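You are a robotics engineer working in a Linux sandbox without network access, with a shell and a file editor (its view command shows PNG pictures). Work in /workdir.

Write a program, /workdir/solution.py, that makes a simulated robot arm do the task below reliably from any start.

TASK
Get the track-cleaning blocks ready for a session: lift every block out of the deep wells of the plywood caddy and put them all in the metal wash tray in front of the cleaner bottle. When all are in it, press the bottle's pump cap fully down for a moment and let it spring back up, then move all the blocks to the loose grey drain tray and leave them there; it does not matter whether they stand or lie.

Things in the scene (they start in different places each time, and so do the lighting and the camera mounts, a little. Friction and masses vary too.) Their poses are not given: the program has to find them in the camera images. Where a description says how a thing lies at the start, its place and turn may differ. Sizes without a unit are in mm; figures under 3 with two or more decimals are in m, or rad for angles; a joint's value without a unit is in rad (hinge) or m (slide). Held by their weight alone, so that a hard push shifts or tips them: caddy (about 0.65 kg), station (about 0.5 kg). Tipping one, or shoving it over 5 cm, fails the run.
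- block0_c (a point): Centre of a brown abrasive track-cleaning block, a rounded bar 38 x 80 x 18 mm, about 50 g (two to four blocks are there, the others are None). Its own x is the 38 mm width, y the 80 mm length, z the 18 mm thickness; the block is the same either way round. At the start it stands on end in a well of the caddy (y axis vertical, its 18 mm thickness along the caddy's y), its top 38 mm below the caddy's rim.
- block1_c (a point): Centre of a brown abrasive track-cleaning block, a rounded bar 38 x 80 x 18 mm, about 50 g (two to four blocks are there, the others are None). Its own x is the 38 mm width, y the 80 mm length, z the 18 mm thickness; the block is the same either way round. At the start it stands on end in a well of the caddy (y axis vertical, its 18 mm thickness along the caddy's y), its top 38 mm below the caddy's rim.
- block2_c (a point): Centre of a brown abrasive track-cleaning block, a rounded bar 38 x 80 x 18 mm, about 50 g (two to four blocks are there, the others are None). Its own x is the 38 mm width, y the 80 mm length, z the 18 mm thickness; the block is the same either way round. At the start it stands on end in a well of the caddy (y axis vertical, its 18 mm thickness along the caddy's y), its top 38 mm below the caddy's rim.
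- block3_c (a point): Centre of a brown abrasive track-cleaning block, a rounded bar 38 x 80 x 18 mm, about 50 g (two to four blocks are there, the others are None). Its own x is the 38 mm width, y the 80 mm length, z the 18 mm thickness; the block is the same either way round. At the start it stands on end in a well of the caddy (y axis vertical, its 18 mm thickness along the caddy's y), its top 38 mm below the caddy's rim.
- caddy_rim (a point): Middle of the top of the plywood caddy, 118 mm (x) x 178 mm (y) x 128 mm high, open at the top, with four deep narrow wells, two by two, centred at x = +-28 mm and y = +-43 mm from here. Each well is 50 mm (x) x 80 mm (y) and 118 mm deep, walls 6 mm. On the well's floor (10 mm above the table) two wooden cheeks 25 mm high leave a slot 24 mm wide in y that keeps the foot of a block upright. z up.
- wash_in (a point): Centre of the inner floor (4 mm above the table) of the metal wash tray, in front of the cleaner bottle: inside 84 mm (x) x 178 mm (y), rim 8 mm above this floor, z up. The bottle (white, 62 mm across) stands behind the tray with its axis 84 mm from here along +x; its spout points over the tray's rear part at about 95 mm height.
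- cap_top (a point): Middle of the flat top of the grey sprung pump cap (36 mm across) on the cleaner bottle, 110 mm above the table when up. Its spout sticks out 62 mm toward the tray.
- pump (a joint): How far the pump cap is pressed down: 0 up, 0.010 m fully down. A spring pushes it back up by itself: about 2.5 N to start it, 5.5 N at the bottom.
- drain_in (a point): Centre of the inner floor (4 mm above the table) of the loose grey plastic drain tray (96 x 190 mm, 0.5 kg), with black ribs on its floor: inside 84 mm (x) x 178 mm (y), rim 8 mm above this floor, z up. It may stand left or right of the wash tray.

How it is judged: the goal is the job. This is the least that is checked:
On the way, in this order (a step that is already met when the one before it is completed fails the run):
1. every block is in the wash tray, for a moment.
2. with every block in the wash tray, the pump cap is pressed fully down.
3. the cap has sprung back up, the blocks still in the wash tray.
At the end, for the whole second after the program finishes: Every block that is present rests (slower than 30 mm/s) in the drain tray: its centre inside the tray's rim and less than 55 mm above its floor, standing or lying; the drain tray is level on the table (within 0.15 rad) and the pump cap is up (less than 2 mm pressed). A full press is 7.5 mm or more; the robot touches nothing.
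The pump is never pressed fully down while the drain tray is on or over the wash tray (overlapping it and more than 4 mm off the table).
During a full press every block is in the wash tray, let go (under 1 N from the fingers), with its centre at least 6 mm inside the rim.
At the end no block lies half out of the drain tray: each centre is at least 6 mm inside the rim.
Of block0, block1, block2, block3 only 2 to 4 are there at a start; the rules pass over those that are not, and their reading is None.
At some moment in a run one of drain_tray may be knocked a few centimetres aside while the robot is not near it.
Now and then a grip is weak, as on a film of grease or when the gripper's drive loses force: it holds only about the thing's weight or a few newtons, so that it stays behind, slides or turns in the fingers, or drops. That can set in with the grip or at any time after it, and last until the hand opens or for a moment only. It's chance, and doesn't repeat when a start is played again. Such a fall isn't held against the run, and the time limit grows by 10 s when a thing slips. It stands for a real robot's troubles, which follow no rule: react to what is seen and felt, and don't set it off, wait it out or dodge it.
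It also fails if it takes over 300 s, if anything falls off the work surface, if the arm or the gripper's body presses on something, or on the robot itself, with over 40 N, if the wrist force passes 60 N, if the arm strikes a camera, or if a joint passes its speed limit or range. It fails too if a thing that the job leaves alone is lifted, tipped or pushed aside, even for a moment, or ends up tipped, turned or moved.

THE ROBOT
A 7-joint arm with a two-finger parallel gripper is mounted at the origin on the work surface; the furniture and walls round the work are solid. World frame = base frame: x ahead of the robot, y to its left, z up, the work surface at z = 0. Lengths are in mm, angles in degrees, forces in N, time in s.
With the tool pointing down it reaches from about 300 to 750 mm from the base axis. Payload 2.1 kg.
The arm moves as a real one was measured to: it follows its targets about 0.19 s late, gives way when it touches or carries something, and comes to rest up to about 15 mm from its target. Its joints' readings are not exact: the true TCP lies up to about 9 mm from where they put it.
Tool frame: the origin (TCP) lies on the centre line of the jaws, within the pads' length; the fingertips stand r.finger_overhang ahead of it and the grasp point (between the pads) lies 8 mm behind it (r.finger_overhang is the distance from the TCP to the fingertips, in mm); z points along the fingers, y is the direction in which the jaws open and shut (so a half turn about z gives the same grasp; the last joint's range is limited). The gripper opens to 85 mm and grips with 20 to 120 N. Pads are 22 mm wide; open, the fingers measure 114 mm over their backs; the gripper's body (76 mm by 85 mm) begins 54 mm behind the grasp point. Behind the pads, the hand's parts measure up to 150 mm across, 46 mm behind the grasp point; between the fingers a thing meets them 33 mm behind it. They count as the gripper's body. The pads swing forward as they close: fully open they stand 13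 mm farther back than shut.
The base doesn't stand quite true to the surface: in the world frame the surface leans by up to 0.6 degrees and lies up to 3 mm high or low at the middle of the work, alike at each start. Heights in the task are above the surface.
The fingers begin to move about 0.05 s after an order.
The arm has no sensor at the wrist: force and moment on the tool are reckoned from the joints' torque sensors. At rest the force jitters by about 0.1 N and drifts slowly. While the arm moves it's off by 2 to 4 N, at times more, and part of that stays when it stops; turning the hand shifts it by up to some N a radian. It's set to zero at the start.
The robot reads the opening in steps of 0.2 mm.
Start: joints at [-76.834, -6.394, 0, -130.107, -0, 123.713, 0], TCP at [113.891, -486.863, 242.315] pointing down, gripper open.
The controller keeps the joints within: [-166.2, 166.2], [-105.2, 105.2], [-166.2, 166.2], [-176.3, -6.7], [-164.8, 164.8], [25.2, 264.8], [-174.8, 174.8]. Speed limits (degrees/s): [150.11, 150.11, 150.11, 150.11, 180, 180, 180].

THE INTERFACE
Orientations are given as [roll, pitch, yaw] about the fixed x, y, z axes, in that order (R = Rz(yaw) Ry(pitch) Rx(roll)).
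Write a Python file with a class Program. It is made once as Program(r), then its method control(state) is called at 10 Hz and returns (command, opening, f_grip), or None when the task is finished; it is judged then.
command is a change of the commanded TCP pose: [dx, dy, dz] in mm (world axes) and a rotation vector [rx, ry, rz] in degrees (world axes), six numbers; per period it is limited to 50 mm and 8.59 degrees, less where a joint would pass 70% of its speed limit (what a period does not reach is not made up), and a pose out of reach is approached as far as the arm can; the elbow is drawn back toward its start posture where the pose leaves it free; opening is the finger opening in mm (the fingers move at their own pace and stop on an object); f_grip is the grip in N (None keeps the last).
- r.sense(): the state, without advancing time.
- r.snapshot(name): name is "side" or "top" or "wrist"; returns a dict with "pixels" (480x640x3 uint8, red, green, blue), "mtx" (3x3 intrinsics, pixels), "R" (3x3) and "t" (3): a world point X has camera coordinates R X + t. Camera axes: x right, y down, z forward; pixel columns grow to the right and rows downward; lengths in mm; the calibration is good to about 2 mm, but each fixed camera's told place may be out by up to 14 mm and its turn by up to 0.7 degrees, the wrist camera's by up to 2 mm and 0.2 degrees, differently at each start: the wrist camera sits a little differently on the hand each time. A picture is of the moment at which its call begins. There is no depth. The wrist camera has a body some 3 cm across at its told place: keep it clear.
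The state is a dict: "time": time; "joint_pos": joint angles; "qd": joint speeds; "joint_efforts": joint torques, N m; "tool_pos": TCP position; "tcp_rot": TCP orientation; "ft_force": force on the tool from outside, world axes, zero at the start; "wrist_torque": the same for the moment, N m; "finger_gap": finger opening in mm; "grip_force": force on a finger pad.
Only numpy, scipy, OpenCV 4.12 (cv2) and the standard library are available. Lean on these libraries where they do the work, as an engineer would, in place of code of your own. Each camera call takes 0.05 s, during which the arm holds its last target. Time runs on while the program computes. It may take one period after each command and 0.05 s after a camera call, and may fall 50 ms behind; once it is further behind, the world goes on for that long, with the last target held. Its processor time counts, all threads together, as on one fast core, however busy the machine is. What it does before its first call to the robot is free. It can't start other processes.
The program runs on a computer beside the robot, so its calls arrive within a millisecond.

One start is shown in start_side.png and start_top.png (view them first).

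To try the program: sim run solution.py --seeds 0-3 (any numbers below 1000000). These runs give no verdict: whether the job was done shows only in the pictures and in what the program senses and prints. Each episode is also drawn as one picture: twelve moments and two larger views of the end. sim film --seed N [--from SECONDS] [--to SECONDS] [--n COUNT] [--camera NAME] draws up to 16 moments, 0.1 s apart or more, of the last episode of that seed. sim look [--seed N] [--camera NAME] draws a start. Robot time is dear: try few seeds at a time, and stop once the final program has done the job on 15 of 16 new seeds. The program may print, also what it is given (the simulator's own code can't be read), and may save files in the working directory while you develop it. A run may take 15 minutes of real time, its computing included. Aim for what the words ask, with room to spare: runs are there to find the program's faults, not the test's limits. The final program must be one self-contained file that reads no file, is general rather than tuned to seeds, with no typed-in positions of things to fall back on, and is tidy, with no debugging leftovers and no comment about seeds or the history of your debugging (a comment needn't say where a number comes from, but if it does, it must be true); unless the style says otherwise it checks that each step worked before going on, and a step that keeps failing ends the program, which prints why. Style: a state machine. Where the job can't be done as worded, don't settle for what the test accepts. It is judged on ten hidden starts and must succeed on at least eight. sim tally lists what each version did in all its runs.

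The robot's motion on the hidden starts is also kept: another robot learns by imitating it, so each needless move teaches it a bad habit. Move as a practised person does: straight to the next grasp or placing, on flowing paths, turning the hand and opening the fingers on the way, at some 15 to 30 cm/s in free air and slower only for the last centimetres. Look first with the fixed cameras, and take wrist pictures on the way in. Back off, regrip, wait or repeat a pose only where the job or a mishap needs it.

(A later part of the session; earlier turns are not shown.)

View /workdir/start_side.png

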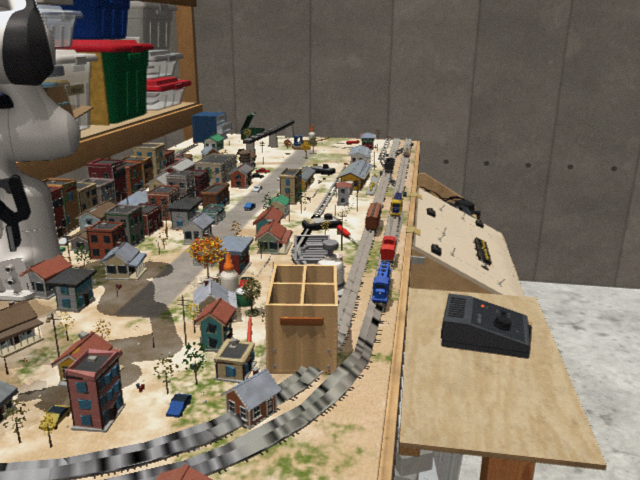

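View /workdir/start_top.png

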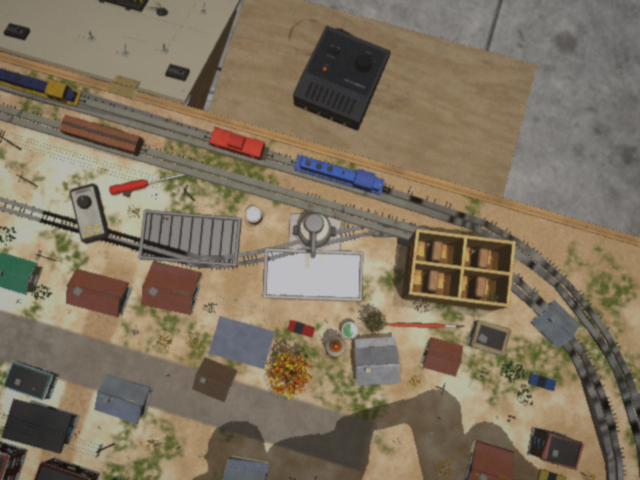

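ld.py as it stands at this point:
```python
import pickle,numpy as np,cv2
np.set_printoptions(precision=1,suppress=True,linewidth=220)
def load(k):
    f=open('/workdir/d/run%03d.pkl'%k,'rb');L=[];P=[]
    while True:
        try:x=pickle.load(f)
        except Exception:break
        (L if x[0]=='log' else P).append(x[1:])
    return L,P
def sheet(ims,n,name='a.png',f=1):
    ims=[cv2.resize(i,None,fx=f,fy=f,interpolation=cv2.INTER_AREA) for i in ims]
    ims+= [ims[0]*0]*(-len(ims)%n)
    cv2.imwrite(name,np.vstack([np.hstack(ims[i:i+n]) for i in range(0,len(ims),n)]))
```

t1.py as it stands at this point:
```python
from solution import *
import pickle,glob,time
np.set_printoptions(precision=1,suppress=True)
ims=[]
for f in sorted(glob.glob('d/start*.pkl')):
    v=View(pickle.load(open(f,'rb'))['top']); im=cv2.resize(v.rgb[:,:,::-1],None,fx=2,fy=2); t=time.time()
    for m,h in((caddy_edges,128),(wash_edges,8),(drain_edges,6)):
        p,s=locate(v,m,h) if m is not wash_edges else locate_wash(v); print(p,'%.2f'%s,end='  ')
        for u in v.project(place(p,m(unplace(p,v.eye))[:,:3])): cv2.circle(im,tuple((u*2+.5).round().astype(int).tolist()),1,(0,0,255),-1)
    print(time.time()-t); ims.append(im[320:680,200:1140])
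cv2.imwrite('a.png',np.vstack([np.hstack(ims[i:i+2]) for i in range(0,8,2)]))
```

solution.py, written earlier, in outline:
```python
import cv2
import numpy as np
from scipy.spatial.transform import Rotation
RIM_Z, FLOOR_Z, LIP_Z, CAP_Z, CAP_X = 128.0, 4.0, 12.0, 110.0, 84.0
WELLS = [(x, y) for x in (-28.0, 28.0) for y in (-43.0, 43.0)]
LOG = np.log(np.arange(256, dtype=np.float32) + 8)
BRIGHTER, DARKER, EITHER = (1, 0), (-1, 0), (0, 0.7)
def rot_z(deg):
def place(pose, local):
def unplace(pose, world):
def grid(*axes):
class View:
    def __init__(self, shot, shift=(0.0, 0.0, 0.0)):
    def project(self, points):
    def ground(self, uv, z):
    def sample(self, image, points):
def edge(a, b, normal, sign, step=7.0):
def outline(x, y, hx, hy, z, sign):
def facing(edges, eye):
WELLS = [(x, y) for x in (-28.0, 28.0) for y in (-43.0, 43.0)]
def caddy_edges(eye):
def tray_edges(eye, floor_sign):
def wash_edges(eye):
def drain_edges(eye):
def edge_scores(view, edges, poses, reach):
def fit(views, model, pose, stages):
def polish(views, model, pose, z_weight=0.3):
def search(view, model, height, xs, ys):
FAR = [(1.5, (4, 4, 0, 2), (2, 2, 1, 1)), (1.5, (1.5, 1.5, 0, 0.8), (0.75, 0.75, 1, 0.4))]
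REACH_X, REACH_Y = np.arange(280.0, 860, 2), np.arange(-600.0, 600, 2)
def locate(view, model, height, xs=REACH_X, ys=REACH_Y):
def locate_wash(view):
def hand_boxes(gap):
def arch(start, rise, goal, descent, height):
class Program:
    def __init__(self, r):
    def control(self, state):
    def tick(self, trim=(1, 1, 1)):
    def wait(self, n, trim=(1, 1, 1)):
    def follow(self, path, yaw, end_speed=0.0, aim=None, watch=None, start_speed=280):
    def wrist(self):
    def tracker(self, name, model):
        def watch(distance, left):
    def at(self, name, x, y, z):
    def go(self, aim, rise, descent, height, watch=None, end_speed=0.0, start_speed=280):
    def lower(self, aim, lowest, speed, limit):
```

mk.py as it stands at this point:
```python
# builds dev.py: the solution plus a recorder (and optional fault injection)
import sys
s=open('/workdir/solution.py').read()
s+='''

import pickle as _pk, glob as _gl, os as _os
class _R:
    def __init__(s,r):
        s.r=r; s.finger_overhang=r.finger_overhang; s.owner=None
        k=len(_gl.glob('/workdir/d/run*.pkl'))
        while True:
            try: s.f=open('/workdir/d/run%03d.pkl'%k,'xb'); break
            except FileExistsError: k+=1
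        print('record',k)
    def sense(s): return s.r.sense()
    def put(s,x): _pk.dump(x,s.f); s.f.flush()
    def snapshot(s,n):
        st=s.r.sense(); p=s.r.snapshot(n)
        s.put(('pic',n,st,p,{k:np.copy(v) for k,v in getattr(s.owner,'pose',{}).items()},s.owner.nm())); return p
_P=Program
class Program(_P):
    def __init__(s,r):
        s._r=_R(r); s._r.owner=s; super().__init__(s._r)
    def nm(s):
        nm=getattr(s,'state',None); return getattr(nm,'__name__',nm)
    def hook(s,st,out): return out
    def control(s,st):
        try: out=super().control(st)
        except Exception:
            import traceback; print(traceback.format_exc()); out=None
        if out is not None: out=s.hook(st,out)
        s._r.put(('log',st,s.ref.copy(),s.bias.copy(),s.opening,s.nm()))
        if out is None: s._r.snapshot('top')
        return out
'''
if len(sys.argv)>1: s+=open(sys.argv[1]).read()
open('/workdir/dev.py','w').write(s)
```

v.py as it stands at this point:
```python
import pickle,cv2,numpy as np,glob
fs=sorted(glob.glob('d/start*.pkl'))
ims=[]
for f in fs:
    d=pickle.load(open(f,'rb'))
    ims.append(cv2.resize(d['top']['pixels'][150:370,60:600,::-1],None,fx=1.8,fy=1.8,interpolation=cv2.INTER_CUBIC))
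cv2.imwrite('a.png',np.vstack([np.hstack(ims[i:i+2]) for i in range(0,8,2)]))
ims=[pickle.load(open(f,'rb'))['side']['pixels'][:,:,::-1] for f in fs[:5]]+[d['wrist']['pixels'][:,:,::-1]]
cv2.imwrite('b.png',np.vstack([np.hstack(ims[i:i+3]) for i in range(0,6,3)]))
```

```bash
cd /workdir; cp solution.py old1.py; cat > solution.py <<'E'
"""Track-cleaning blocks: caddy -> wash tray, one stroke of the pump, wash tray -> drain tray.

The top camera finds the caddy and the trays; wrist pictures taken on the way in refine them and
check the blocks; heights are found by touch. A block that slips or falls is searched for, in
whatever pose it has come to rest, and fetched again. Program.run is the state machine.

Units are mm, degrees, N and s. A pose is (x, y, z, yaw); that of the hand is at its fingertips.
"""
from collections import Counter
from dataclasses import dataclass

import cv2
import numpy as np
from scipy.spatial.transform import Rotation

cv2.setNumThreads(1)

# The things, each in its own frame with z = 0 on the table.
RIM_Z = 128.0
WELL_FLOOR_Z = 10.0
CHEEK_Z = 35.0
WELLS = [(x, y) for x in (-28.0, 28.0) for y in (-43.0, 43.0)]
FLOOR_Z = 4.0
LIP_Z = 12.0
TRAY_HALF = np.array([42.0, 89.0])
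CAP_X, CAP_Z, STROKE = 84.0, 110.0, 10.0
BLOCK_HALF = np.array([19.0, 40.0, 9.0])
STANDING = np.array([[1.0, 0, 0], [0, 0, -1], [0, 1, 0]])
FLAT = np.eye(3)
ON_EDGE = np.array([[0.0, 0, -1], [0, 1, 0], [1, 0, 0]])
BROWN = np.array([0.56, -0.04])  # rough hue of a block; its exact hue is read from the pictures

# How the job is done.
SPEED, SPEED_UP, SLOW_DOWN, CORNERING = 280.0, 700.0, 350.0, 800.0
CREEP = 30.0
GRIP_FORCE = 60.0
PLAY = 10.0  # the jaws open this much wider than the block
PITCH = 40.0  # between blocks standing in a tray
TOUCH, PRESS, BUMP = 4.5, 10.0, 16.0
WELL_DEPTH = 49.0  # how far the nearly shut fingers go into a well before their links meet its rim
TRIES = 5
TIME_LIMIT = 290.0


# ---------------------------------------------------------------- geometry

def rot_z(angle):
    c, s = np.cos(np.radians(angle)), np.sin(np.radians(angle))
    return np.array([[c, -s, 0.0], [s, c, 0.0], [0.0, 0.0, 1.0]])


def to_world(pose, points):
    return np.asarray(points, float) @ rot_z(pose[3]).T + pose[:3]


def to_local(pose, points):
    return (np.asarray(points, float) - pose[:3]) @ rot_z(pose[3])


def grid(*axes):
    return np.stack(np.meshgrid(*axes, indexing="ij"), -1).reshape(-1, len(axes)).astype(float)


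def span(half, step):
    return np.arange(-half, half + 1e-6, step)


SIGNS = grid([-1, 1], [-1, 1], [-1, 1])
BLOCK_CORNERS = np.vstack([SIGNS * (BLOCK_HALF - 2.5 + 2.5 * axis) for axis in np.eye(3)])
BLOCK_SKIN = grid(*[np.linspace(-h, h, n) for h, n in zip(BLOCK_HALF, (6, 11, 3))])


@dataclass(eq=False)
class Block:
    """A block's centre and axes in the frame of its host: caddy, wash, drain, table or hand."""
    host: str
    centre: np.ndarray
    axes: np.ndarray
    lost: bool = False

    def points(self, pose, shape=BLOCK_CORNERS):
        return to_world(pose, shape @ self.axes.T + self.centre)

    def half_height(self):
        return (BLOCK_CORNERS @ self.axes[2]).max()

    def stands(self):
        return abs(self.axes[2, 1]) > 0.9

    def moved_to(self, host, old_pose, new_pose):
        centre = to_local(new_pose, to_world(old_pose, self.centre))
        return Block(host, centre, rot_z(old_pose[3] - new_pose[3]) @ self.axes)


def hand_boxes(gap):
    """The hand as boxes (x from, x to, y from, y to, z from, z to) about its fingertips; the camera last."""
    g = gap / 2
    finger = [(11, g, g + 8, 0, 18), (13.5, g, g + 15, 18, 38), (20, 0, g + 33, 38, 60), (20, 0, max(g + 33, 62), 60, 100)]
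    return np.array([(-w, w, *sorted((s * a, s * b)), low, high) for w, a, b, low, high in finger for s in (-1, 1)]
                    + [(-38, 38, -43, 43, 71, 300), (-105, 0, -25, 25, 122, 300)])


def clearance(pose, boxes, obstacles):
    """Least distance between boxes let down from above to pose, and the obstacle points."""
    x, y, z = to_local(pose, obstacles).T[:, :, None]
    return np.max([boxes[:, 0] - x, x - boxes[:, 1], boxes[:, 2] - y, y - boxes[:, 3], boxes[:, 4] - z], 0).min()


def arch(start, rise, goal, descent, height):
    """A path straight up, over in a curve drawn toward height, and straight down; and where the curve lies."""
    a, b = start + [0, 0, rise], goal + [0, 0, descent]
    u = np.linspace(0, 1, 60)[:, None]
    curve = ((1 - u) ** 3 * a + 3 * (1 - u) ** 2 * u * [*a[:2], max(height, a[2])]
             + 3 * (1 - u) * u ** 2 * [*b[:2], max(height, b[2])] + u ** 3 * b)
    path = np.vstack([start, curve, goal])
    length = np.r_[0, np.cumsum(np.linalg.norm(np.diff(path, axis=0), axis=1) + 1e-6)]
    s = np.linspace(0, length[-1], int(length[-1] / 3) + 4)
    return s, np.column_stack([np.interp(s, length, c) for c in path.T]), length[1], length[-2]


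def speed_limits(s, path, end_speed):
    """The speed at each point of a path that allows for its bends and its end."""
    bend = np.linalg.norm(np.gradient(np.gradient(path, s, axis=0), s, axis=0), axis=1)
    limit = np.clip(np.sqrt(CORNERING / (bend + 1e-9)), 90, SPEED)
    limit[-1] = end_speed
    return np.sqrt(np.minimum.accumulate((limit ** 2 + 2 * SLOW_DOWN * s)[::-1])[::-1] - 2 * SLOW_DOWN * s + 1e-6)


# ---------------------------------------------------------------- pictures

LOG = np.log(np.arange(256, dtype=np.float32) + 8)
CHANNELS = np.array([[0, 1, 0], [1, 0, -1], [1, -2, 1]], np.float32)


class View:
    """A picture as log brightness, warmth (red against blue) and pinkness; shadows barely change the last two."""

    def __init__(self, shot):
        self.eye = -shot["R"].T @ shot["t"]
        self.camera = shot["mtx"] @ shot["R"]
        self.image = cv2.transform(cv2.GaussianBlur(cv2.LUT(shot["pixels"], LOG), (0, 0), 0.8), CHANNELS)

    def project(self, points):
        p = (points - self.eye).astype(np.float32) @ self.camera.T.astype(np.float32)
        return p[..., :2] / np.maximum(p[..., 2:], 1.0)

    def point_at(self, pixel, z):
        ray = np.linalg.solve(self.camera, [*pixel, 1.0])
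        return self.eye + ray * (z - self.eye[2]) / ray[2]

    def sample(self, points):
        """The channels at a 2-d array of world points; NaN where nothing is seen."""
        return cv2.remap(self.image, self.project(points), None, cv2.INTER_LINEAR, borderValue=(np.nan,) * 4)

    def hull(self, points):
        return cv2.convexHull(self.project(points))

    def mask(self, *bodies, grow=0):
        mask = np.zeros(self.image.shape[:2], np.uint8)
        for points in bodies:
            hull = np.rint(self.hull(points)).astype(np.int32)
            cv2.fillConvexPoly(mask, hull, 1)
            if grow:
                cv2.polylines(mask, [hull], True, 1, 2 * grow)
        return mask > 0

    def brownness(self, hue):
        """Per pixel: 1 where it has the blocks' hue, -1 where it has not, 0 where nothing is seen."""
        off = ((self.image[..., 1] - hue[0]) / 0.11) ** 2 + ((self.image[..., 2] - hue[1]) / 0.05) ** 2
        return cv2.patchNaNs(np.clip(2 - 2 * off, -1, 1).astype(np.float32), 0)


# An edge model has a row per sample: point, normal, and the weights of a step along the normal
# toward brighter, toward brighter or darker, and toward warmer.
BRIGHTER, DARKER, EITHER, WARMER = (1, 0, 0), (-1, 0, 0), (0, 0.6, 0), (0, 0, 1.5)


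def edge(a, b, normal, kind, step=7.0):
    a, b = np.array(a, float), np.array(b, float)
    n = int(np.linalg.norm(b - a) / step)
    points = a + (b - a) * ((np.arange(n) + 0.5) / n)[:, None]
    return np.hstack([points, np.tile([*normal, 0.0, *kind], (n, 1))])


def rectangle(x, y, hx, hy, z, kind):
    return np.vstack([e for s in (-1, 1) for e in (
        edge((x + s * hx, y - hy, z), (x + s * hx, y + hy, z), (s, 0), kind),
        edge((x - hx, y + s * hy, z), (x + hx, y + s * hy, z), (0, s), kind))])


def circle(x, radius, z, kind):
    a = np.radians(span(150, 10))
    normal = np.column_stack([np.cos(a), np.sin(a), 0 * a])
    return np.hstack([[x, 0, z] + radius * normal, normal, np.tile(kind, (len(a), 1))])


CADDY_EDGES = np.vstack([rectangle(x, y, 25, 40, RIM_Z, BRIGHTER) for x, y in WELLS] + [rectangle(0, 0, 59, 89, RIM_Z, EITHER)])
TRAY_OUTLINE = rectangle(0, 0, 48, 95, LIP_Z, WARMER)
CAP_EDGES = circle(CAP_X, 18, CAP_Z - 1, EITHER)
RIB_EDGES = np.vstack([edge((-39, y + 1.5 * s, FLOOR_Z + 1), (39, y + 1.5 * s, FLOOR_Z + 1), (0, s), BRIGHTER, 13)
                       for y in span(80, 20) for s in (-1, 1)])
FLOOR_EDGES = rectangle(0, 0, *TRAY_HALF, LIP_Z, DARKER)


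def model_edges(name, eye):
    """The edges of the caddy or a tray that show from eye, in the thing's frame."""
    if name == "caddy":
        return CADDY_EDGES
    outline, floor = TRAY_OUTLINE.copy(), FLOOR_EDGES.copy()
    outline[np.sum((eye - outline[:, :3]) * outline[:, 3:6], 1) > 20, 2] = 0.0
    floor[np.sum((eye - floor[:, :3]) * floor[:, 3:6], 1) < 0, 2] = FLOOR_Z
    return np.vstack([outline, floor, CAP_EDGES] if name == "wash" else [outline, RIB_EDGES])


def edge_strength(step, edges):
    """How well steps in the channels (..., edge, channel) agree with the edges' kinds."""
    step = np.nan_to_num(step[..., :2])
    step = step / (np.abs(step) + 0.15)
    return step[..., 0] * edges[:, 6] + np.abs(step[..., 0]) * edges[:, 7] + step[..., 1] * edges[:, 8]


def edge_scores(view, edges, poses, reach=1.5):
    c, s = np.cos(np.radians(poses[:, 3:])), np.sin(np.radians(poses[:, 3:]))
    sides = []
    for side in (reach, -reach):
        x, y, z = (edges[:, :3] + side * edges[:, 3:6]).T
        sides.append(view.sample(np.stack([c * x - s * y + poses[:, :1], s * x + c * y + poses[:, 1:2], z + poses[:, 2:3]], -1)))
    return edge_strength(sides[0] - sides[1], edges).mean(1)


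def pose_score(views, name, pose):
    return np.mean([edge_scores(v, model_edges(name, to_local(pose, v.eye)), pose[None])[0] for v in views])


def sweep(view, name, centre, half, turn):
    """Tries every pose within half (x, y) and turn of centre on the rectified picture; returns the best."""
    edges = model_edges(name, to_local(centre, view.eye))
    level = RIM_Z if name == "caddy" else 7.0
    edges = edges[np.abs(edges[:, 2] - level) < 20][::2]
    pad = 56
    xs, ys = (c + span(h + 2 * pad, 2) for c, h in zip(centre, half))
    plane = view.sample(grid(xs, ys, [centre[2] + level]).reshape(len(xs), len(ys), 3))
    slopes = []
    for channel in (0, 1):
        gx, gy = (np.nan_to_num(g) * 2 for g in np.gradient(plane[..., channel]))
        scale = 100 / (np.sqrt(gx * gx + gy * gy) + 0.15)
        slopes.append((gx * scale, gy * scale))
    h, w = len(xs) - 2 * pad, len(ys) - 2 * pad
    found = []
    for yaw in centre[3] + span(turn, 4):
        axes = rot_z(yaw)
        total, maps = np.zeros((h, w), np.int16), {}
        for (i, j), row in zip(np.rint(edges[:, :3] @ axes[:2].T / 2).astype(int) + pad, map(tuple, edges[:, 3:])):
            if row not in maps:
                nx, ny, _ = axes @ row[:3] * sum(row[3:])
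                gx, gy = slopes[row[5] != 0]
                along = cv2.addWeighted(gx, nx, gy, ny, 0, dtype=cv2.CV_16S)
                maps[row] = np.abs(along) if row[4] else along
            total += maps[row][i:i + h, j:j + w]
        i, j = np.unravel_index(total.argmax(), total.shape)
        found.append((total[i, j], xs[i + pad], ys[j + pad], centre[2], yaw))
    return np.array(max(found)[1:])


def polish(views, name, pose, z_weight):
    """Robust least squares on the offsets of the pictures' edges from the model's."""
    start, pose = pose.copy(), pose.copy()
    prior = np.diag([0.05, 0.05, z_weight, 0.5])
    for window in (3.5, 2.5, 1.5):
        along = span(window + 0.5, 0.25)
        rows, offsets, weights = [], [], []
        for view in views:
            edges = model_edges(name, to_local(pose, view.eye))
            p, n = to_world(pose, edges[:, :3]), edges[:, 3:6] @ rot_z(pose[3]).T
            profile = view.sample(p + n * along[:, None, None])
            strength = edge_strength(profile[4:] - profile[:-4], edges)
            lever, ray = p - pose[:3], p - view.eye
            rows.append(np.column_stack([n[:, :2], -np.sum(n * ray, 1) / ray[:, 2], np.radians(np.cross(lever, n)[:, 2])]))
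            offsets.append(along[2:-2][strength.argmax(0)])
            weights.append(np.clip(strength.max(0) / 0.5, 0, 1) ** 2)
        J, d, w = np.vstack(rows), np.concatenate(offsets), np.concatenate(weights)
        change = np.zeros(4)
        for _ in range(4):
            Jw = J.T * (w / (1 + ((d - J @ change) / (0.4 * window)) ** 2))
            change = np.linalg.solve(Jw @ J + prior, Jw @ d + prior @ (start - pose))
        pose += change
    return pose


def locate(view, name, centre, half, turn):
    return polish([view], name, sweep(view, name, centre, half, turn), 1e4)


def under(view, evidence, points):
    """The evidence within the outline of a convex body, and that outline's area in pixels."""
    hull = view.hull(points)
    x, y, w, h = cv2.boundingRect(hull)
    patch = evidence[max(y, 0):max(y + h, 0), max(x, 0):max(x + w, 0)]
    mask = np.zeros(patch.shape, np.uint8)
    if patch.size:
        cv2.fillConvexPoly(mask, ((hull - (max(x, 0), max(y, 0))) * 16).astype(np.int32), 1, shift=4)
    return patch[mask > 0], cv2.contourArea(hull)


def support(sights, points):
    """The brown area, less the other area, that a body's outline covers in the (view, evidence) pairs."""
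    return sum(under(view, evidence, points)[0].sum() for view, evidence in sights)


def coverage(sights, points):
    """The share of a body's outline that is seen, and the share of that which is brown."""
    values, areas = zip(*[under(view, evidence, points) for view, evidence in sights])
    values = np.concatenate(values)
    seen = np.count_nonzero(values)
    return seen / sum(areas), np.sum(values > 0) / max(seen, 1)


def spill(sights, points):
    """The share of brown in a band round a body's outline."""
    middle = points.mean(0)
    away = (points - middle) / np.linalg.norm(points - middle, axis=1)[:, None]
    counts = []
    for margin in (5, 16):
        values = np.concatenate([under(v, e, points + margin * away)[0] for v, e in sights])
        counts.append((np.sum(values > 0), len(values)))
    brown, total = np.subtract(counts[1], counts[0])
    return brown / max(total, 1)


def resting(x, y, level, axes):
    block = Block("table", np.array([x, y, level]), axes)
    block.centre[2] += block.half_height()
    return block


def fit_block(sights, block, level, tilt):
    """Pattern search for the pose of a block on level that best covers the brown; returns (support, block)."""
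    world = np.zeros(4)
    best = support(sights, block.points(world))
    moves = np.eye(5)[[0, 1, 4, 2, 3] if tilt else [0, 1, 4]]
    for size in (8, 4, 2, 1):
        for _ in range(6):
            before = best
            for move in np.vstack([moves, -moves]) * size:
                turn = Rotation.from_rotvec(1.5 * move[2:], degrees=True).as_matrix()
                trial = resting(*(block.centre[:2] + move[:2]), level, turn @ block.axes)
                score = support(sights, trial.points(world))
                if score > best:
                    best, block = score, trial
            if best == before:
                break
    return best, block


def brown_spots(evidence, count, thickness):
    """The pixels that lie deepest within the brown patches."""
    depth = cv2.distanceTransform(cv2.medianBlur((evidence > 0).astype(np.uint8), 5), cv2.DIST_L2, 3)
    spots = []
    while len(spots) < count and depth.max() > thickness:
        spots.append(cv2.minMaxLoc(depth)[3])
        cv2.circle(depth, spots[-1], int(3 * thickness), 0, -1)
    return spots


# ---------------------------------------------------------------- the arm

class Arm:
    """Makes the hand follow a reference pose, allowing for the joints' lag and friction."""

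    LINKS = [(0, 333, 0), (0, 0, -90), (0, 316, 90), (82.5, 0, 90), (-82.5, 384, -90), (0, 0, 90), (88, 0, 90)]
    DELAY = 0.285
    PITCH_JOINTS = np.ix_([1, 3, 5], [1, 3, 5])
    # How far the joints trail their targets: per unit speed, for dry friction, per unit acceleration.
    DRAG = np.diag([0.03, 0, 0.05, 0, 0.05, 0, 0.08])
    DRAG[PITCH_JOINTS] = [[0.11, 0.05, 0.03], [0.015, 0.16, 0.03], [0.015, -0.04, 0.07]]
    FRICTION = np.diag([0.35, 0, 0.2, 0, 0.6, 0, 0.9])
    FRICTION[PITCH_JOINTS] = [[0.65, 0.33, 0.1], [0.5, 0.65, -0.16], [-0.04, -0.27, 1.15]]
    INERTIA = np.array([0.004, 0.012, 0.004, 0.004, 0, 0, 0])

    def __init__(self, r):
        self.r = r
        self.now = r.sense()
        self.ref = self.pose()
        self.trail = [(self.now["time"], self.ref.copy())]
        self.sent = np.array([*self.ref[:3], 0, 0, self.ref[3]])
        self.bias = np.zeros(6)
        self.sliding = np.zeros(7)
        self.opening = 85.0

    def pose(self):
        return np.array([*(self.now["tool_pos"] - [0, 0, self.r.finger_overhang]), self.now["tcp_rot"][2]])

    def rotation(self):
        return Rotation.from_euler("xyz", self.now["tcp_rot"], degrees=True)

    def period(self):
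        return float(np.clip(self.r.sense()["time"] - self.trail[-1][0], 0.1, 0.16))

    def jacobian(self):
        frame, origin, columns = np.eye(3), np.zeros(3), []
        for (a, d, twist), angle in zip(self.LINKS, self.now["joint_pos"]):
            origin = origin + a * frame[:, 0]
            frame = frame @ Rotation.from_euler("XZ", [twist, angle], degrees=True).as_matrix()
            origin = origin + d * frame[:, 2]
            columns.append([*np.radians(np.cross(frame[:, 2], self.now["tool_pos"] - origin)), *frame[:, 2]])
        return np.transpose(columns)

    def reference(self, time):
        times, refs = zip(*self.trail)
        x, y, z, yaw = (np.interp(time, times, c) for c in np.transpose(refs))
        return np.array([x, y, z, 0, 0, yaw])

    def stop(self, axes=(0, 1, 2)):
        """Holds the hand where it is now, along the given axes."""
        axes = list(axes)
        for ref in [self.ref] + [ref for _, ref in self.trail]:
            ref[axes] = self.pose()[axes]

    def command(self, free=(1, 1, 1)):
        """This period's command; position errors are trimmed out along the free axes only."""
        time = self.r.sense()["time"]
        self.trail = self.trail[-8:] + [(time, self.ref.copy())]
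        due = self.reference(self.now["time"] - self.DELAY)
        turn = Rotation.from_euler("xyz", [180, 0, due[5]], degrees=True) * self.rotation().inv()
        error = np.array([*((due[:3] - self.pose()[:3]) * free), *turn.as_rotvec(degrees=True)])
        self.bias = np.clip(self.bias + error * np.repeat([0.16, 0.1], 3), -np.repeat([20, 3], 3), np.repeat([20, 3], 3))
        ahead, middle, behind = (self.reference(time - age) for age in (0, 0.1, 0.2))
        J = self.jacobian()
        inverse = np.linalg.pinv(J)
        rate, acceleration = inverse @ (ahead - behind) / 0.2, inverse @ (ahead - 2 * middle + behind) / 0.01
        self.sliding = np.clip(self.sliding + rate / 2, -1, 1)
        lead = J @ (self.DRAG @ rate + self.FRICTION @ self.sliding + self.INERTIA * acceleration)
        step = middle + lead + self.bias + 0.3 * error - self.sent
        step /= max(1, np.linalg.norm(step[:3]) / 49, np.linalg.norm(step[3:]) / 8.4)
        self.sent += step
        return step, self.opening, GRIP_FORCE


# ---------------------------------------------------------------- what is known of the scene

BOTTLE = np.vstack([circle(CAP_X, 18, CAP_Z, EITHER)[:, :3], grid(np.arange(22, 70, 6), [-5, 5], [102]),
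                    circle(CAP_X, 33, 80, EITHER)[:, :3], grid([51], span(15, 5), [80]), grid([76, 92], [-41, 41], [45])])
TRAY_LIP = rectangle(0, 0, 45, 92, LIP_Z, EITHER)[:, :3]


class Scene:
    """Poses of the caddy, the trays and the blocks, and the choice of grasps and placings among them."""

    def __init__(self):
        self.pose = {"table": np.zeros(4)}
        self.blocks = []
        self.hue = None

    def points(self, block, shape=BLOCK_CORNERS):
        return block.points(self.pose[block.host], shape)

    def centre(self, block):
        return to_world(self.pose[block.host], block.centre)

    def on_view(self, host=None, but=None):
        return [b for b in self.blocks if b is not but and not b.lost and b.host != "hand" and host in (None, b.host)]

    def obstacles(self, but=None):
        return np.vstack([to_world(self.pose["caddy"], CADDY_EDGES[:, :3]), to_world(self.pose["wash"], BOTTLE),
                          to_world(self.pose["wash"], TRAY_LIP), to_world(self.pose["drain"], TRAY_LIP)]
                         + [self.points(b, BLOCK_SKIN) for b in self.on_view(but=but)])

    def safe_height(self, a, b, reach):
        """A height that clears everything within reach of the line from a to b."""
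        points, line = self.obstacles(), b[:2] - a[:2]
        share = np.clip((points[:, :2] - a[:2]) @ line / (line @ line + 1e-9), 0, 1)
        near = np.linalg.norm(points[:, :2] - a[:2] - share[:, None] * line, axis=1) < reach
        return points[near, 2].max(initial=self.pose["table"][2] + 85) + 8

    def in_slot(self, block):
        return block.host == "caddy" and block.centre[2] < WELL_FLOOR_Z + 50

    def well_mouth(self, block):
        well = min(WELLS, key=lambda w: np.linalg.norm(block.centre[:2] - w))
        return to_world(self.pose["caddy"], grid([-24, 24], [-39, 39], [RIM_Z]) + [*well, 0])

    def sights(self, views, block=None):
        """(view, evidence) pairs, blanked where other blocks show and where the caddy would hide this one."""
        pairs = []
        for view in views:
            evidence = view.brownness(self.hue)
            evidence[view.mask(*[self.points(b) for b in self.on_view(but=block) if not self.in_slot(b)], grow=3)] = 0
            if block and self.in_slot(block):
                evidence[~view.mask(self.well_mouth(block))] = 0
            pairs.append((view, evidence))
        return pairs

    def check(self, views, block):
        """True if the views show the block about where it is thought to be, False if they show it is not, else None."""
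        sights, points = self.sights(views, block), self.points(block)
        shifts = grid(span(4, 2), span(4, 1), [0])
        axes = rot_z(self.pose[block.host][3])
        scores = np.array([support(sights, points + axes @ s) for s in shifts])
        shift = shifts[np.argmax(scores - 0.004 * np.abs(scores).max() * np.linalg.norm(shifts, axis=1))]
        seen, brown = coverage(sights, points + axes @ shift)
        loose = spill(sights, points + axes @ shift) if block.host in ("wash", "drain") else 0.0
        debug("check", block.host, block.centre, shift, seen, brown, loose)
        if seen < (0.08 if self.in_slot(block) else 0.3):
            return None
        if brown < 0.65 or loose > 0.3:
            return False
        block.centre = block.centre + shift * [0.5, 0.8, 0]
        return True

    def adopt(self, block):
        """A block found in the world frame, referred to the thing that it rests in."""
        world = np.zeros(4)
        for host, half, top in (("wash", TRAY_HALF - 11, 50), ("drain", TRAY_HALF - 11, 50), ("caddy", (59, 89), 200)):
            local = block.moved_to(host, world, self.pose[host])
            if np.all(np.abs(local.centre[:2]) < half) and local.centre[2] < top:
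                return local
        return block.moved_to("table", world, self.pose["table"])

    def find_block(self, views):
        """The best-shown block that is not yet accounted for, or None."""
        table, caddy = self.pose["table"][2], self.pose["caddy"]
        for x, y in WELLS:
            block = Block("caddy", np.array([x, y, WELL_FLOOR_Z + 40]), STANDING)
            taken = any(np.linalg.norm(b.centre - block.centre) < 20 for b in self.on_view("caddy"))
            if not taken and self.check(views, block) and spill(self.sights(views, block), self.points(block)) < 0.1:
                return block
        sights = self.sights(views)
        for view, evidence in sights:
            evidence[view.mask(*[self.well_mouth(b) for b in self.on_view("caddy") if self.in_slot(b)]) & (evidence > 0)] = 0.01
        guesses = []
        for view, evidence in sights:
            for pixel in brown_spots(evidence - 0.02, 5, 7):
                for level in (table + 2, table + 22, caddy[2] + CHEEK_Z, caddy[2] + RIM_Z):
                    for attitude in (FLAT, ON_EDGE, STANDING):
                        x, y, _ = view.point_at(pixel, resting(0, 0, level, attitude).centre[2])
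                        over_caddy = np.all(np.abs(to_local(caddy, [x, y, 0])[:2]) < (62, 92))
                        if over_caddy == (level > table + 25):
                            blocks = [resting(x, y, level, rot_z(yaw) @ attitude) for yaw in range(0, 180, 20)]
                            scores = [support(sights, b.points(np.zeros(4))) for b in blocks]
                            guesses.append((max(scores), level, blocks[int(np.argmax(scores))]))
        fits = []
        for _, level, block in sorted(guesses, key=lambda g: -g[0])[:12]:
            fits.append((*fit_block(sights, block, level, False), level))
        found = []
        for score, block, level in sorted(fits, key=lambda f: -f[0])[:5]:
            tilted_score, tilted = fit_block(sights, block, level, True)
            if tilted_score > 1.04 * score:
                score, block = tilted_score / 1.04, tilted
            points = block.points(np.zeros(4))
            (seen, brown), loose = coverage(sights, points), spill(sights, points)
            debug("found", level, block.centre, block.axes[2], score, seen, brown, loose)
            stacked = abs(level - table - 22) < 1
            if seen > 0.35 and brown > 0.75 and loose < 0.5:
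                found.append((score * (1 - loose) * (0.9 if stacked else 1), block))
        return self.adopt(max(found, key=lambda f: f[0])[1]) if found else None

    def grasp(self, block):
        """(merit, hand pose in the host's frame, opening, block's width between the jaws) of the best grasp."""
        host = self.pose[block.host]
        top = block.centre[2] + block.half_height()
        if self.in_slot(block):
            y = 0.7 * block.centre[1] + 0.3 * np.copysign(43, block.centre[1])
            return 10.0, np.array([np.copysign(28, block.centre[0]), y, top, 0.0]), 18 + PLAY, 18.0
        obstacles = to_local(host, self.obstacles(but=block))
        length = block.axes[:, 1] * np.copysign(1, block.axes[2, 1])
        options = []
        for axis in (0, 2):
            jaw, width = block.axes[:, axis], 2 * BLOCK_HALF[axis]
            heading = np.degrees(np.arctan2(jaw[1], jaw[0])) - 90
            yaws = [a for a in heading + 180 * np.arange(-1, 3) if abs(a + host[3]) < 125]
            depths = (20, 14) if block.half_height() > 15 else (13, 10)
            for yaw, along, depth, play in grid(yaws, [0, -12, 12, -24, 24, 32], depths, [PLAY, 2 * PLAY]):
                point = block.centre + along * length
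                surface = min(top, point[2] + np.min(BLOCK_HALF[::2] / (np.abs(block.axes[2, ::2]) + 1e-6)))
                pose = np.array([*point[:2], surface - depth, yaw])
                opening = width + play + 25 * abs(jaw[2])
                room = clearance(pose, hand_boxes(opening), obstacles)
                merit = (min(room, 4) + 0.1 * depth - 0.03 * abs(along) - 0.01 * abs(yaw) - 14 * abs(jaw[2]) - 2 * (abs(jaw[2]) > 0.7) * 10
                         + (0.5 if (play > PLAY) != block.stands() else 0) - 0.01 * width)
                options.append((merit, pose, opening, width))
        return max(options, key=lambda o: o[0])

    def placing(self, block, width, tray, source):
        """The hand's pose in the tray's frame that sets the held block down, and the height to let go from."""
        pose = self.pose[tray]
        obstacles = to_local(pose, self.obstacles())
        others = obstacles[(obstacles[:, 2] > LIP_Z + 5) & (np.abs(obstacles[:, :2]) < 200).all(1)]
        corners = block.points(np.zeros(4))
        low, high = corners.min(0), corners.max(0)
        body, fingers = np.column_stack([low, high]).reshape(1, 6), hand_boxes(width + PLAY)
        side = np.copysign(1, to_local(pose, source)[1])
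        x_row = -8.0 if tray == "wash" else 0.0
        awkward = sum(not b.stands() for b in self.blocks if b.host != tray)
        first = -70.0 if awkward else -PITCH * (len(self.blocks) - 1) / 2 - 6
        z = FLOOR_Z - low[2]
        if block.stands():
            for y in side * np.arange(first, 72, PITCH - 4 * bool(awkward)):
                hand = np.array([x_row - block.centre[0], y - block.centre[1], z, 0.0])
                if clearance(hand, body, others) > 12 and clearance(hand, fingers, others) > -3:
                    return hand, 0.0
        options = []
        for x, y, yaw in grid([x_row, -20, 20], span(70, 5), [0, -90, 90]):
            hand = np.array([*([x, y] - (rot_z(yaw) @ block.centre)[:2]), z, yaw])
            overhang = np.maximum(np.abs(to_world(hand, corners)[:, :2]).max(0) - TRAY_HALF + 4, 0).sum()
            room = clearance(hand, body, others)
            for lift in (0.0,) if block.stands() else (0.0, 10.0, 22.0):
                if room > -1:
                    reach = clearance(hand + [0, 0, lift, 0], fingers, others)
                    merit = (min(room, 5) + 2 * min(reach, 4) - overhang * (2 if block.stands() else 0.3) - 0.2 * lift
                             + 0.02 * side * y * (-1 if block.stands() else 1) - 0.005 * abs(yaw + pose[3]))
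                    options.append((merit, hand + [0, 0, lift, 0], lift))
        return max(options, key=lambda o: o[0])[1:] if options else None


# ---------------------------------------------------------------- the state machine

class Failure(Exception):
    """Ends the program, with the reason."""


def debug(*a):
    pass


class Program:
    """Each state is a generator that yields commands and returns the next state."""

    def __init__(self, r):
        self.r = r
        self.arm = Arm(r)
        self.scene = Scene()
        self.state = self.survey
        self.block = None  # the one being fetched or held
        self.width = 0.0  # its size between the jaws
        self.pumped = False
        self.refined = set()  # things measured with the wrist camera
        self.last_seen = None  # where to start looking for a lost block
        self.setbacks = Counter()
        self.machine = self.run()

    def control(self, state):
        self.arm.now = state
        if state["time"] > TIME_LIMIT:
            print("Stopped: out of time in state", self.state.__name__)
            return None
        return next(self.machine, None)

    def run(self):
        try:
            while self.state:
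                debug("state", self.state.__name__)
                self.state = yield from self.state()
            print("Done: all", len(self.scene.blocks), "blocks are washed and in the drain tray.")
        except Failure as reason:
            print("Stopped:", reason)

    def setback(self, what):
        print(f"{self.arm.now['time']:.1f} s: {what}")
        self.setbacks[what] += 1
        if self.setbacks[what] >= TRIES:
            raise Failure(f"{what}, {TRIES} times")

    # ------------------------------------------------------------ states

    def survey(self):
        """Finds the caddy, the trays and the filled wells with the top camera."""
        scene = self.scene
        self.first_view = view = View(self.r.snapshot("top"))
        for name, centre, half in (("caddy", [570.0, 0, 0, 0], (180, 480)), ("wash", [570.0, 0, 0, 0], (180, 480)),
                                   ("drain", [570.0, 0, 0, 0], (180, 480))):
            scene.pose[name] = locate(view, name, np.array(centre), half, 28)
            debug(name, scene.pose[name], pose_score([view], name, scene.pose[name]))
            if pose_score([view], name, scene.pose[name]) < 0.15:
                raise Failure(f"the top camera does not show the {name}")
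        self.drain_from_top = scene.pose["drain"].copy()
        blocks = [Block("caddy", np.array([x, y, WELL_FLOOR_Z + 40]), STANDING) for x, y in WELLS]
        hues = np.array([self.top_hue(view, b) for b in blocks])
        self.hue_from_top = hues[np.argsort(np.linalg.norm((hues - BROWN) * [1, 2], axis=1))[:2]].mean(0)
        scene.blocks = [b for b, hue in zip(blocks, hues) if np.linalg.norm(hue - self.hue_from_top) < 0.06]
        debug(hues.ravel(), len(scene.blocks))
        if len(scene.blocks) < 2:
            raise Failure("fewer than two blocks show in the caddy")
        yield self.arm.command()
        return self.choose

    def choose(self):
        """Decides what comes next."""
        scene = self.scene
        yield from ()
        if any(b.lost for b in scene.blocks):
            return self.search
        if self.holding():
            return self.carry
        goal = scene.pose[self.tray()]
        waiting = [b for b in scene.blocks if b.host != self.tray()]
        if not waiting:
            return self.inspect if self.pumped else self.pump
        waiting.sort(key=lambda b: (b.host == "caddy" and scene.in_slot(b), not b.stands(), np.linalg.norm(scene.centre(b) - goal[:3])))
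        self.block = next((b for b in waiting if scene.grasp(b)[0] > 1), None) or max(waiting, key=lambda b: scene.grasp(b)[0])
        return self.reach

    def reach(self):
        """Brings the open hand to just above the block, looking on the way in."""
        scene, block = self.scene, self.block
        _, hand, opening, self.width = scene.grasp(block)
        offset = hand - [*block.centre, 0]
        self.grasp_pose = lambda: self.world(block.host, offset + [*block.centre, 0])
        views = []

        def look():
            views.append(self.wrist())
            self.refine(block.host, views)
            if scene.hue is None and len(views) < 2:
                return True
            if scene.hue is None:
                scene.hue = np.nanmedian([self.top_hue(v, b) for v in views for b in scene.blocks], 0)
                debug("hue", scene.hue)
            block.lost = scene.check(views[-2:], block) is False
            return not block.lost

        above = 8.0 if scene.in_slot(block) else 6.0
        first = not self.refined
        arrived = yield from self.travel(lambda: self.grasp_pose() + [0, 0, above, 0], opening, look, 3 if first else 2,
                                         clear=215 if first else 160 if block.host == "caddy" else 0)
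        if not arrived:
            self.lose(block, "the block is not where it was" if block.lost else "the hand met something on its way to a block")
            return self.choose
        return self.grip

    def grip(self):
        """Lowers the fingers round the block and closes them."""
        scene, arm, block = self.scene, self.arm, self.block
        in_slot = scene.in_slot(block)
        level = self.grasp_pose()[2]
        if in_slot:
            yield from self.lower(self.grasp_pose, level - 16, TOUCH)
            arm.opening = self.width + 2
            yield from self.lower(self.grasp_pose, arm.pose()[2] - 4.5, TOUCH + 2, least=3, keep_zero=True)
        else:
            yield from self.lower(self.grasp_pose, level + 3, TOUCH + 2)
        arm.stop([2])
        arm.opening = 0.0
        if self.pumped:
            self.watch_drain()
        for _ in range(8):
            gap = arm.now["finger_gap"]
            yield arm.command(free=(0, 0, 0))
            if abs(arm.now["finger_gap"] - gap) < 0.7 and gap < self.width + 2:
                break
        debug("grip", arm.pose() - self.grasp_pose(), arm.now["finger_gap"])
        if not -6 < arm.now["finger_gap"] - self.width < 8:
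            arm.opening = self.width + PLAY
            yield from self.pause(2)
            self.lose(block, "the fingers missed the block")
            return self.choose
        scene.pose["hand"] = arm.pose()
        held = block.moved_to("hand", scene.pose[block.host], arm.pose())
        jaw = held.axes[:, np.abs(held.axes[1]).argmax()]
        square = Rotation.align_vectors([0, np.sign(jaw[1]), 0], jaw)[0].as_matrix()
        self.source = scene.centre(block)
        block.host, block.axes, block.centre = "hand", square @ held.axes, held.centre * [1, 0, 1]
        if in_slot:
            block.centre[2] = WELL_DEPTH - (RIM_Z - WELL_FLOOR_Z - 40)
        return self.carry

    def carry(self):
        """Takes the block to just above a free place in the tray, looking on the way in."""
        scene, block, tray = self.scene, self.block, self.tray()
        placing = scene.placing(block, self.width, tray, self.source)
        if placing is None:
            raise Failure(f"no room for the block in the {tray} tray")
        hand, self.lift = placing
        debug("placing", hand, self.lift)
        self.place_pose = lambda: self.world(tray, hand)
        views = []

        def look():
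            views.append(self.wrist())
            self.refine(tray, views)
            return len(views) > 1 or self.all_there(views, tray)

        arrived = yield from self.travel(lambda: self.place_pose() + [0, 0, 7, 0], 0.0, look, 2)
        if not self.holding():
            return self.dropped()
        if arrived or np.linalg.norm(self.arm.pose()[:3] - self.place_pose()[:3]) < 25:
            return self.set_down
        if not any(b.lost for b in scene.blocks):
            self.setback("the block met something on its way")
            yield from self.back_off()
        return self.choose

    def set_down(self):
        """Lowers the block until the tray bears it, and lets go."""
        scene, arm, block, tray = self.scene, self.arm, self.block, self.tray()
        touched = yield from self.lower(self.place_pose, self.place_pose()[2] - (-3 if self.lift else 14), TOUCH)
        arm.stop([2])
        debug("set", arm.pose() - self.place_pose(), touched)
        if not self.holding():
            return self.dropped()
        arm.opening = self.width + PLAY
        yield from self.pause(2)
        placed = block.moved_to(tray, arm.pose(), scene.pose[tray])
        block.host, block.centre, block.axes = tray, placed.centre, placed.axes
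        block.centre[2] = FLOOR_Z + block.half_height()
        self.block = None
        if np.abs(block.axes[2]).max() < 0.97 or not (touched or self.lift):
            self.lose(block, "the block may have settled out of place")
        return self.choose

    def pump(self):
        """Checks the wash tray from above the cap, then presses the cap to its stop."""
        arm = self.arm

        def cap():
            return self.world("wash", np.array([CAP_X, 0, CAP_Z, 0]))

        def look():
            view = self.wrist()
            self.refine("wash", [view])
            return self.all_there([view], "wash")

        if not (yield from self.travel(lambda: cap() + [0, 0, 7, 0], 0.0, look, 1, near=30, clear=150)):
            if not any(b.lost for b in self.scene.blocks):
                self.setback("the hand met something on its way to the cap")
                yield from self.back_off()
            return self.choose
        bottomed = yield from self.lower(cap, cap()[2] - STROKE - 10, PRESS, yielding=True)
        yield arm.command(free=(0, 0, 0))
        depth = cap()[2] - arm.pose()[2]
        debug("press", bottomed, depth, arm.pose() - cap())
        arm.stop()
        if not (bottomed and abs(depth - STROKE) < 7):
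            self.setback("the cap did not go fully down")
            yield from self.back_off()
            return self.choose
        return self.release_pump

    def release_pump(self):
        """Lifts off the cap and sees that it has sprung back."""
        yield from self.back_off(25, stop=False)
        self.pumped = True
        return self.choose

    def inspect(self):
        """Lifts the hand away and checks that every block is in the drain tray."""
        pose = self.look_pose(self.scene.pose["drain"][:3], 190)
        yield from self.travel(lambda: pose, self.arm.opening, end_speed=0)
        yield from self.pause(2)
        view = self.wrist()
        self.refine("drain", [view])
        return None if self.all_there([view], "drain", strict=True) else self.choose

    def search(self):
        """Looks for the lost blocks from two sides, first where they were last seen, then farther afield."""
        scene = self.scene
        for spot in self.search_spots():
            views, pose = [], self.look_pose(spot, 265)
            side = np.copysign(35, self.arm.ref[1] - pose[1])
            for y in (side, -side):
                yield from self.travel(lambda: pose + [0, y, 0, 0], 0.0 if self.holding() else 60.0, end_speed=0)
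                yield from self.pause(2)
                views.append(self.wrist())
            if self.block and self.block.host == "hand" and not self.holding():
                self.dropped()
            for name in ("caddy", "wash", "drain"):
                if np.linalg.norm(scene.pose[name][:2] - spot[:2]) < 130:
                    self.refine(name, views, afresh=True)
            for block in scene.on_view():
                if np.linalg.norm(scene.centre(block)[:2] - spot[:2]) < 150:
                    block.lost = scene.check(views, block) is False
            for block in [b for b in scene.blocks if b.lost]:
                found = scene.find_block(views)
                if found is None:
                    break
                block.host, block.centre, block.axes, block.lost = found.host, found.centre, found.axes, False
                debug("adopted", block.host, block.centre, block.axes[2])
            if not any(b.lost for b in scene.blocks):
                return self.choose
        raise Failure("a block is nowhere to be seen")

    # ------------------------------------------------------------ looking

    def wrist(self):
        """A wrist picture with the fingers and the held block blanked."""
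        view, now = View(self.r.snapshot("wrist")), self.arm.now
        axes = self.arm.rotation().as_matrix() * [1, -1, -1]
        tips = now["tool_pos"] - self.r.finger_overhang * axes[:, 2]
        bodies = [grid(*box.reshape(3, 2)) for box in hand_boxes(now["finger_gap"])[:-2]]
        if self.holding():
            bodies.append(self.block.points(np.zeros(4)))
        view.image[view.mask(*[body @ axes.T + tips for body in bodies], grow=12)] = np.nan
        return view

    def top_hue(self, view, block):
        """The hue where the top of a block in a well would show."""
        patch = grid(span(6, 1.5), span(5, 1), [BLOCK_HALF[1]]) + block.centre
        patch[:, 0] += 8 * np.sign(block.centre[0] - to_local(self.scene.pose["caddy"], view.eye)[0])
        hues = view.sample(to_world(self.scene.pose["caddy"], patch)[None])[0, :, 1:]
        return np.median(hues, 0)

    def refine(self, name, views, afresh=False):
        """Improves the pose of the caddy or a tray from wrist pictures."""
        scene = self.scene
        if name == "table":
            return
        old = scene.pose[name]
        pose = polish(views[-2:], name, old, 5.0 if name == "caddy" else 30.0)
        if name not in self.refined or afresh or len(views) == 1 and name == "drain":
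            half, turn = (50, 16) if name == "drain" else (34, 0) if not self.refined else (14, 4)
            other = polish(views[-2:], name, sweep(views[-1], name, old, (half, half), turn), 0.5 if name == "caddy" else 30.0)
            if pose_score(views[-2:], name, other) > pose_score(views[-2:], name, pose) + 0.03 * (name in self.refined):
                pose = other
        score = pose_score(views[-2:], name, pose)
        debug("refine", name, pose, score)
        if score < 0.08:
            return
        if name not in self.refined:
            # The top camera's error is much the same for everything that it has placed.
            for other in {"caddy": ("wash", "drain", "table"), "wash": ("drain", "table"), "drain": ()}[name]:
                if other not in self.refined:
                    scene.pose[other][:3] += (pose - old)[:3] * ([0, 0, 1] if other == "table" else 1)
        if len(views) > 1:
            self.refined.add(name)
        scene.pose[name] = pose

    def watch_drain(self):
        """Follows the drain tray with the top camera, as it may get knocked aside."""
        view, old = View(self.r.snapshot("top")), self.drain_from_top
        if pose_score([view], "drain", old) > 0.8 * pose_score([self.first_view], "drain", old) > 0.2:
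            return
        new = locate(view, "drain", old, (70, 70), 20)
        debug("top drain", new - old, pose_score([view], "drain", new), pose_score([view], "drain", old))
        if pose_score([view], "drain", new) > pose_score([view], "drain", old) + 0.05:
            self.scene.pose["drain"] += new - old
            self.drain_from_top = new

    def all_there(self, views, tray, strict=False):
        """Checks the blocks in a tray; those that have moved are marked as lost."""
        for block in self.scene.on_view(tray):
            verdict = self.scene.check(views, block)
            if verdict is False or strict and verdict is None:
                self.lose(block, f"a block has moved in the {tray} tray")
        return not any(b.lost for b in self.scene.blocks)

    def look_pose(self, spot, height):
        """A pose of the hand that puts its camera nearly over spot."""
        xy = spot[:2] + [55, 0]
        return np.array([*(xy * np.clip(np.linalg.norm(xy), 380, 720) / np.linalg.norm(xy)), height, 0.0])

    def search_spots(self):
        yield self.last_seen
        for name in sorted(("caddy", "wash", "drain"), key=lambda n: np.linalg.norm(self.scene.pose[n][:2] - self.last_seen[:2])):
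            yield from self.new_brown_spots()
            yield self.scene.pose[name][:3]
        yield from self.new_brown_spots()

    def new_brown_spots(self):
        """Where the top camera shows brown that was not there at the start and is no known block."""
        scene, view = self.scene, View(self.r.snapshot("top"))
        view.eye = view.eye + (scene.pose["drain"] - self.drain_from_top)[:3]
        evidence = view.brownness(self.hue_from_top)
        evidence[np.abs(view.image - self.first_view.image).sum(2) < 0.15] = 0
        evidence[view.mask(*[scene.points(b) for b in scene.on_view()], grow=4)] = 0
        spots = [view.point_at(pixel, 20) for pixel in brown_spots(evidence, 4, 3.5)]
        debug("spots", *spots)
        return [s for s in spots if 280 < np.linalg.norm(s[:2]) < 850][:1]

    # ------------------------------------------------------------ bookkeeping

    def tray(self):
        return "drain" if self.pumped else "wash"

    def world(self, host, pose):
        frame = self.scene.pose[host]
        return np.array([*to_world(frame, pose[:3]), frame[3] + pose[3]])

    def holding(self):
        return self.block is not None and self.block.host == "hand" and self.arm.now["finger_gap"] > self.width - 7

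    def lose(self, block, why):
        block.lost = True
        self.last_seen = self.scene.centre(block)
        self.setback(why)

    def dropped(self):
        self.scene.pose["hand"] = self.arm.pose()
        self.lose(self.block, "the block slipped out of the fingers")
        self.block = None
        return self.choose

    # ------------------------------------------------------------ moving

    def pause(self, periods):
        for _ in range(periods):
            yield self.arm.command(free=(1, 1, 0))

    def back_off(self, height=40, stop=True):
        for step in np.diff(height * np.sin(np.linspace(0, np.pi / 2, 5)) ** 2):
            self.arm.ref[2] += step
            yield self.arm.command()

    def travel(self, aim, opening, look=None, looks=0, near=110, clear=0, end_speed=CREEP):
        """Moves over everything to aim(), which may change on the way, turning and setting the fingers once clear.

        look() is called up to looks times within near of the goal. Returns False, early, if look() does,
        if the hand meets something or if the block in it is lost.
        """
        arm, scene = self.arm, self.scene
        start, goal, loaded = arm.ref.copy(), aim(), self.holding()
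        hang = -self.block.points(np.zeros(4))[:, 2].min() if loaded else 0.0
        leave = max(scene.safe_height(start, start, 60) + hang, start[2])
        arrive = max(scene.safe_height(goal, goal, 60) + hang, clear, goal[2])
        crest = max(scene.safe_height(start, goal, 60) + hang + 12, leave, arrive)
        if min(start[2], goal[2]) < crest:
            crest += min(0.12 * np.linalg.norm(goal[:2] - start[:2]), 25)
        s, path, curve_from, curve_to = arch(start[:3], leave - start[2], goal[:3], arrive - goal[2], crest)
        limits = speed_limits(s, path, end_speed)
        turning = max(0.85 * (curve_to - curve_from), 1.0)
        turn_limit = turning * 50 / (abs(goal[3] - start[3]) + 1e-6)
        done, speed, shift, next_look = 0.0, 0.0, np.zeros(4), 0.0
        zero = arm.now["ft_force"]
        while done < s[-1]:
            if np.linalg.norm(arm.now["ft_force"] - zero) > BUMP and done > 30:
                arm.stop()
                return False
            zero = zero + 0.2 * (arm.now["ft_force"] - zero)
            if loaded and not self.holding():
                return False
            if arm.pose()[2] > leave - 10 or done > curve_to:
                arm.opening = opening
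            distance = np.linalg.norm(arm.pose()[:2] - goal[:2])
            if looks and done > curve_from + 25 and arm.now["time"] >= next_look and (distance < near or done > curve_to + 20):
                looks, next_look = looks - 1, arm.now["time"] + 0.3
                if not look():
                    return False
            dt = arm.period()
            speed = min(speed + SPEED_UP * dt, max(np.interp(done + 0.6 * speed * dt, s, limits), CREEP))
            if curve_from < done + speed * dt < curve_from + turning:
                speed = min(speed, max(turn_limit, 15))
            done += speed * dt
            share = np.clip((done - curve_from) / turning, 0, 1)
            share = share * share * (3 - 2 * share)
            shift += np.clip(0.6 * (aim() - goal - shift), -12, 12)
            arm.ref = np.array([*(np.interp(done, s, c) for c in path.T), start[3] + (goal[3] - start[3]) * share]) + shift * share
            yield arm.command()
        return True

    def lower(self, aim, lowest, force, least=0, keep_zero=False, yielding=False):
        """Creeps down over aim() until the hand is pushed back with force (True) or is at lowest (False)."""
        arm = self.arm
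        if not keep_zero:
            self.zero = arm.now["ft_force"]
        for tick in range(40):
            push = arm.now["ft_force"] - self.zero
            if tick >= least and (push[2] > force or arm.pose()[2] <= lowest):
                return push[2] > force
            if yielding and push[2] > 2:
                arm.bias[:2] += 0.5 * push[:2]
            arm.ref[[0, 1, 3]] += 0.5 * (aim() - arm.ref)[[0, 1, 3]]
            arm.ref[2] -= CREEP * arm.period()
            yield arm.command(free=(1, 1, 0))
        return False
E
cat > mk.py <<'E'
# builds dev.py: the solution plus a recorder (and optional fault injection)
import sys
s=open('/workdir/solution.py').read()
s+='''

import pickle as _pk, glob as _gl, os as _os
np.set_printoptions(precision=2,suppress=True,linewidth=200)
_cur=[None]
def debug(*a): print('  %.1f'%_cur[0].sense()['time'],*['%.2f'%x if isinstance(x,(float,np.floating)) else x for x in a])
class _R:
    def __init__(s,r):
        s.r=r; s.finger_overhang=r.finger_overhang; s.owner=None; _cur[0]=r
        k=len(_gl.glob('/workdir/d/run*.pkl'))
        while True:
            try: s.f=open('/workdir/d/run%03d.pkl'%k,'xb'); break
            except FileExistsError: k+=1
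        print('record',k)
    def sense(s): return s.r.sense()
    def put(s,x): _pk.dump(x,s.f); s.f.flush()
    def snapshot(s,n):
        st=s.r.sense(); p=s.r.snapshot(n); sc=s.owner.scene
        s.put(('pic',n,st,p,{k:np.copy(v) for k,v in sc.pose.items()},s.owner.nm(),[(b.host,b.centre.copy(),b.axes.copy(),b.lost) for b in sc.blocks],sc.hue)); return p
_P=Program
class Program(_P):
    def __init__(s,r):
        s._r=_R(r); s._r.owner=s; super().__init__(s._r)
    def nm(s): return getattr(s.state,'__name__',None)
    def hook(s,st,out): return out
    def control(s,st):
        try: out=super().control(st)
        except Exception:
            import traceback; print(traceback.format_exc()); out=None
        if out is not None: out=s.hook(st,out)
        s._r.put(('log',st,s.arm.ref.copy(),s.arm.bias.copy(),s.arm.opening,s.nm(),s.arm.sent.copy(),s.arm.trail[-1][0]))
        if out is None: s._r.snapshot('top')
        return out
'''
if len(sys.argv)>1: s+=open(sys.argv[1]).read()
open('/workdir/dev.py','w').write(s)
E
cat > t1.py <<'E'
from solution import *
from ld import *
import glob,time
for f in sorted(glob.glob('d/start*.pkl')):
    v=View(pickle.load(open(f,'rb'))['top']); t=time.time()
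    for m in ('caddy','wash','drain'):
        p=locate(v,m,np.array([570.,0,0,0]),(180,480),28); print(p,'%.2f'%pose_score([v],m,p),end='  ')
    print(time.time()-t)
for k,ids,name,p0 in ((0,(4,5,6,22,23,24),'wash',[566,-53,2,-5.]),(1,(17,18,24),'wash',[552,-87,-2,-11.]),(1,(25,26,40,41),'wash',[560,-90,-2,-11.]),(1,(28,29),'drain',[585,-342,-2,-6.]),(0,(1,2,7,8,13,14,19,20),'caddy',[581,-313,0,-4.4])):
  L,P=load(k)
  for i in ids:
    v=View(P[i][2]);t=time.time();p=sweep(v,name,np.array(p0),(50,50),16 if name=='drain' else 0);t1=time.time();q=polish([v],name,p,.3);t2=time.time()
    print(k,i,name,p,q,polish([v],name,p,1e3),'%.2f'%pose_score([v],name,q),'%.3f %.3f'%(t1-t,t2-t1))
E
export OMP_NUM_THREADS=1 OPENBLAS_NUM_THREADS=1; python3 t1.py
```

```text
Traceback (most recent call last):
  File "/workdir/t1.py", line 7, in <module>
    p=locate(v,m,np.array([570.,0,0,0]),(180,480),28); print(p,'%.2f'%pose_score([v],m,p),end='  ')
  File "/workdir/solution.py", line 291, in locate
    return polish([view], name, sweep(view, name, centre, half, turn), 1e4)
                                ~~~~~^^^^^^^^^^^^^^^^^^^^^^^^^^^^^^^^
  File "/workdir/solution.py", line 256, in sweep
    gx, gy = slopes[row[5] != 0]
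             ~~~~~~^^^^^^^^^^^^^
TypeError: list indices must be integers or slices, not numpy.bool
```

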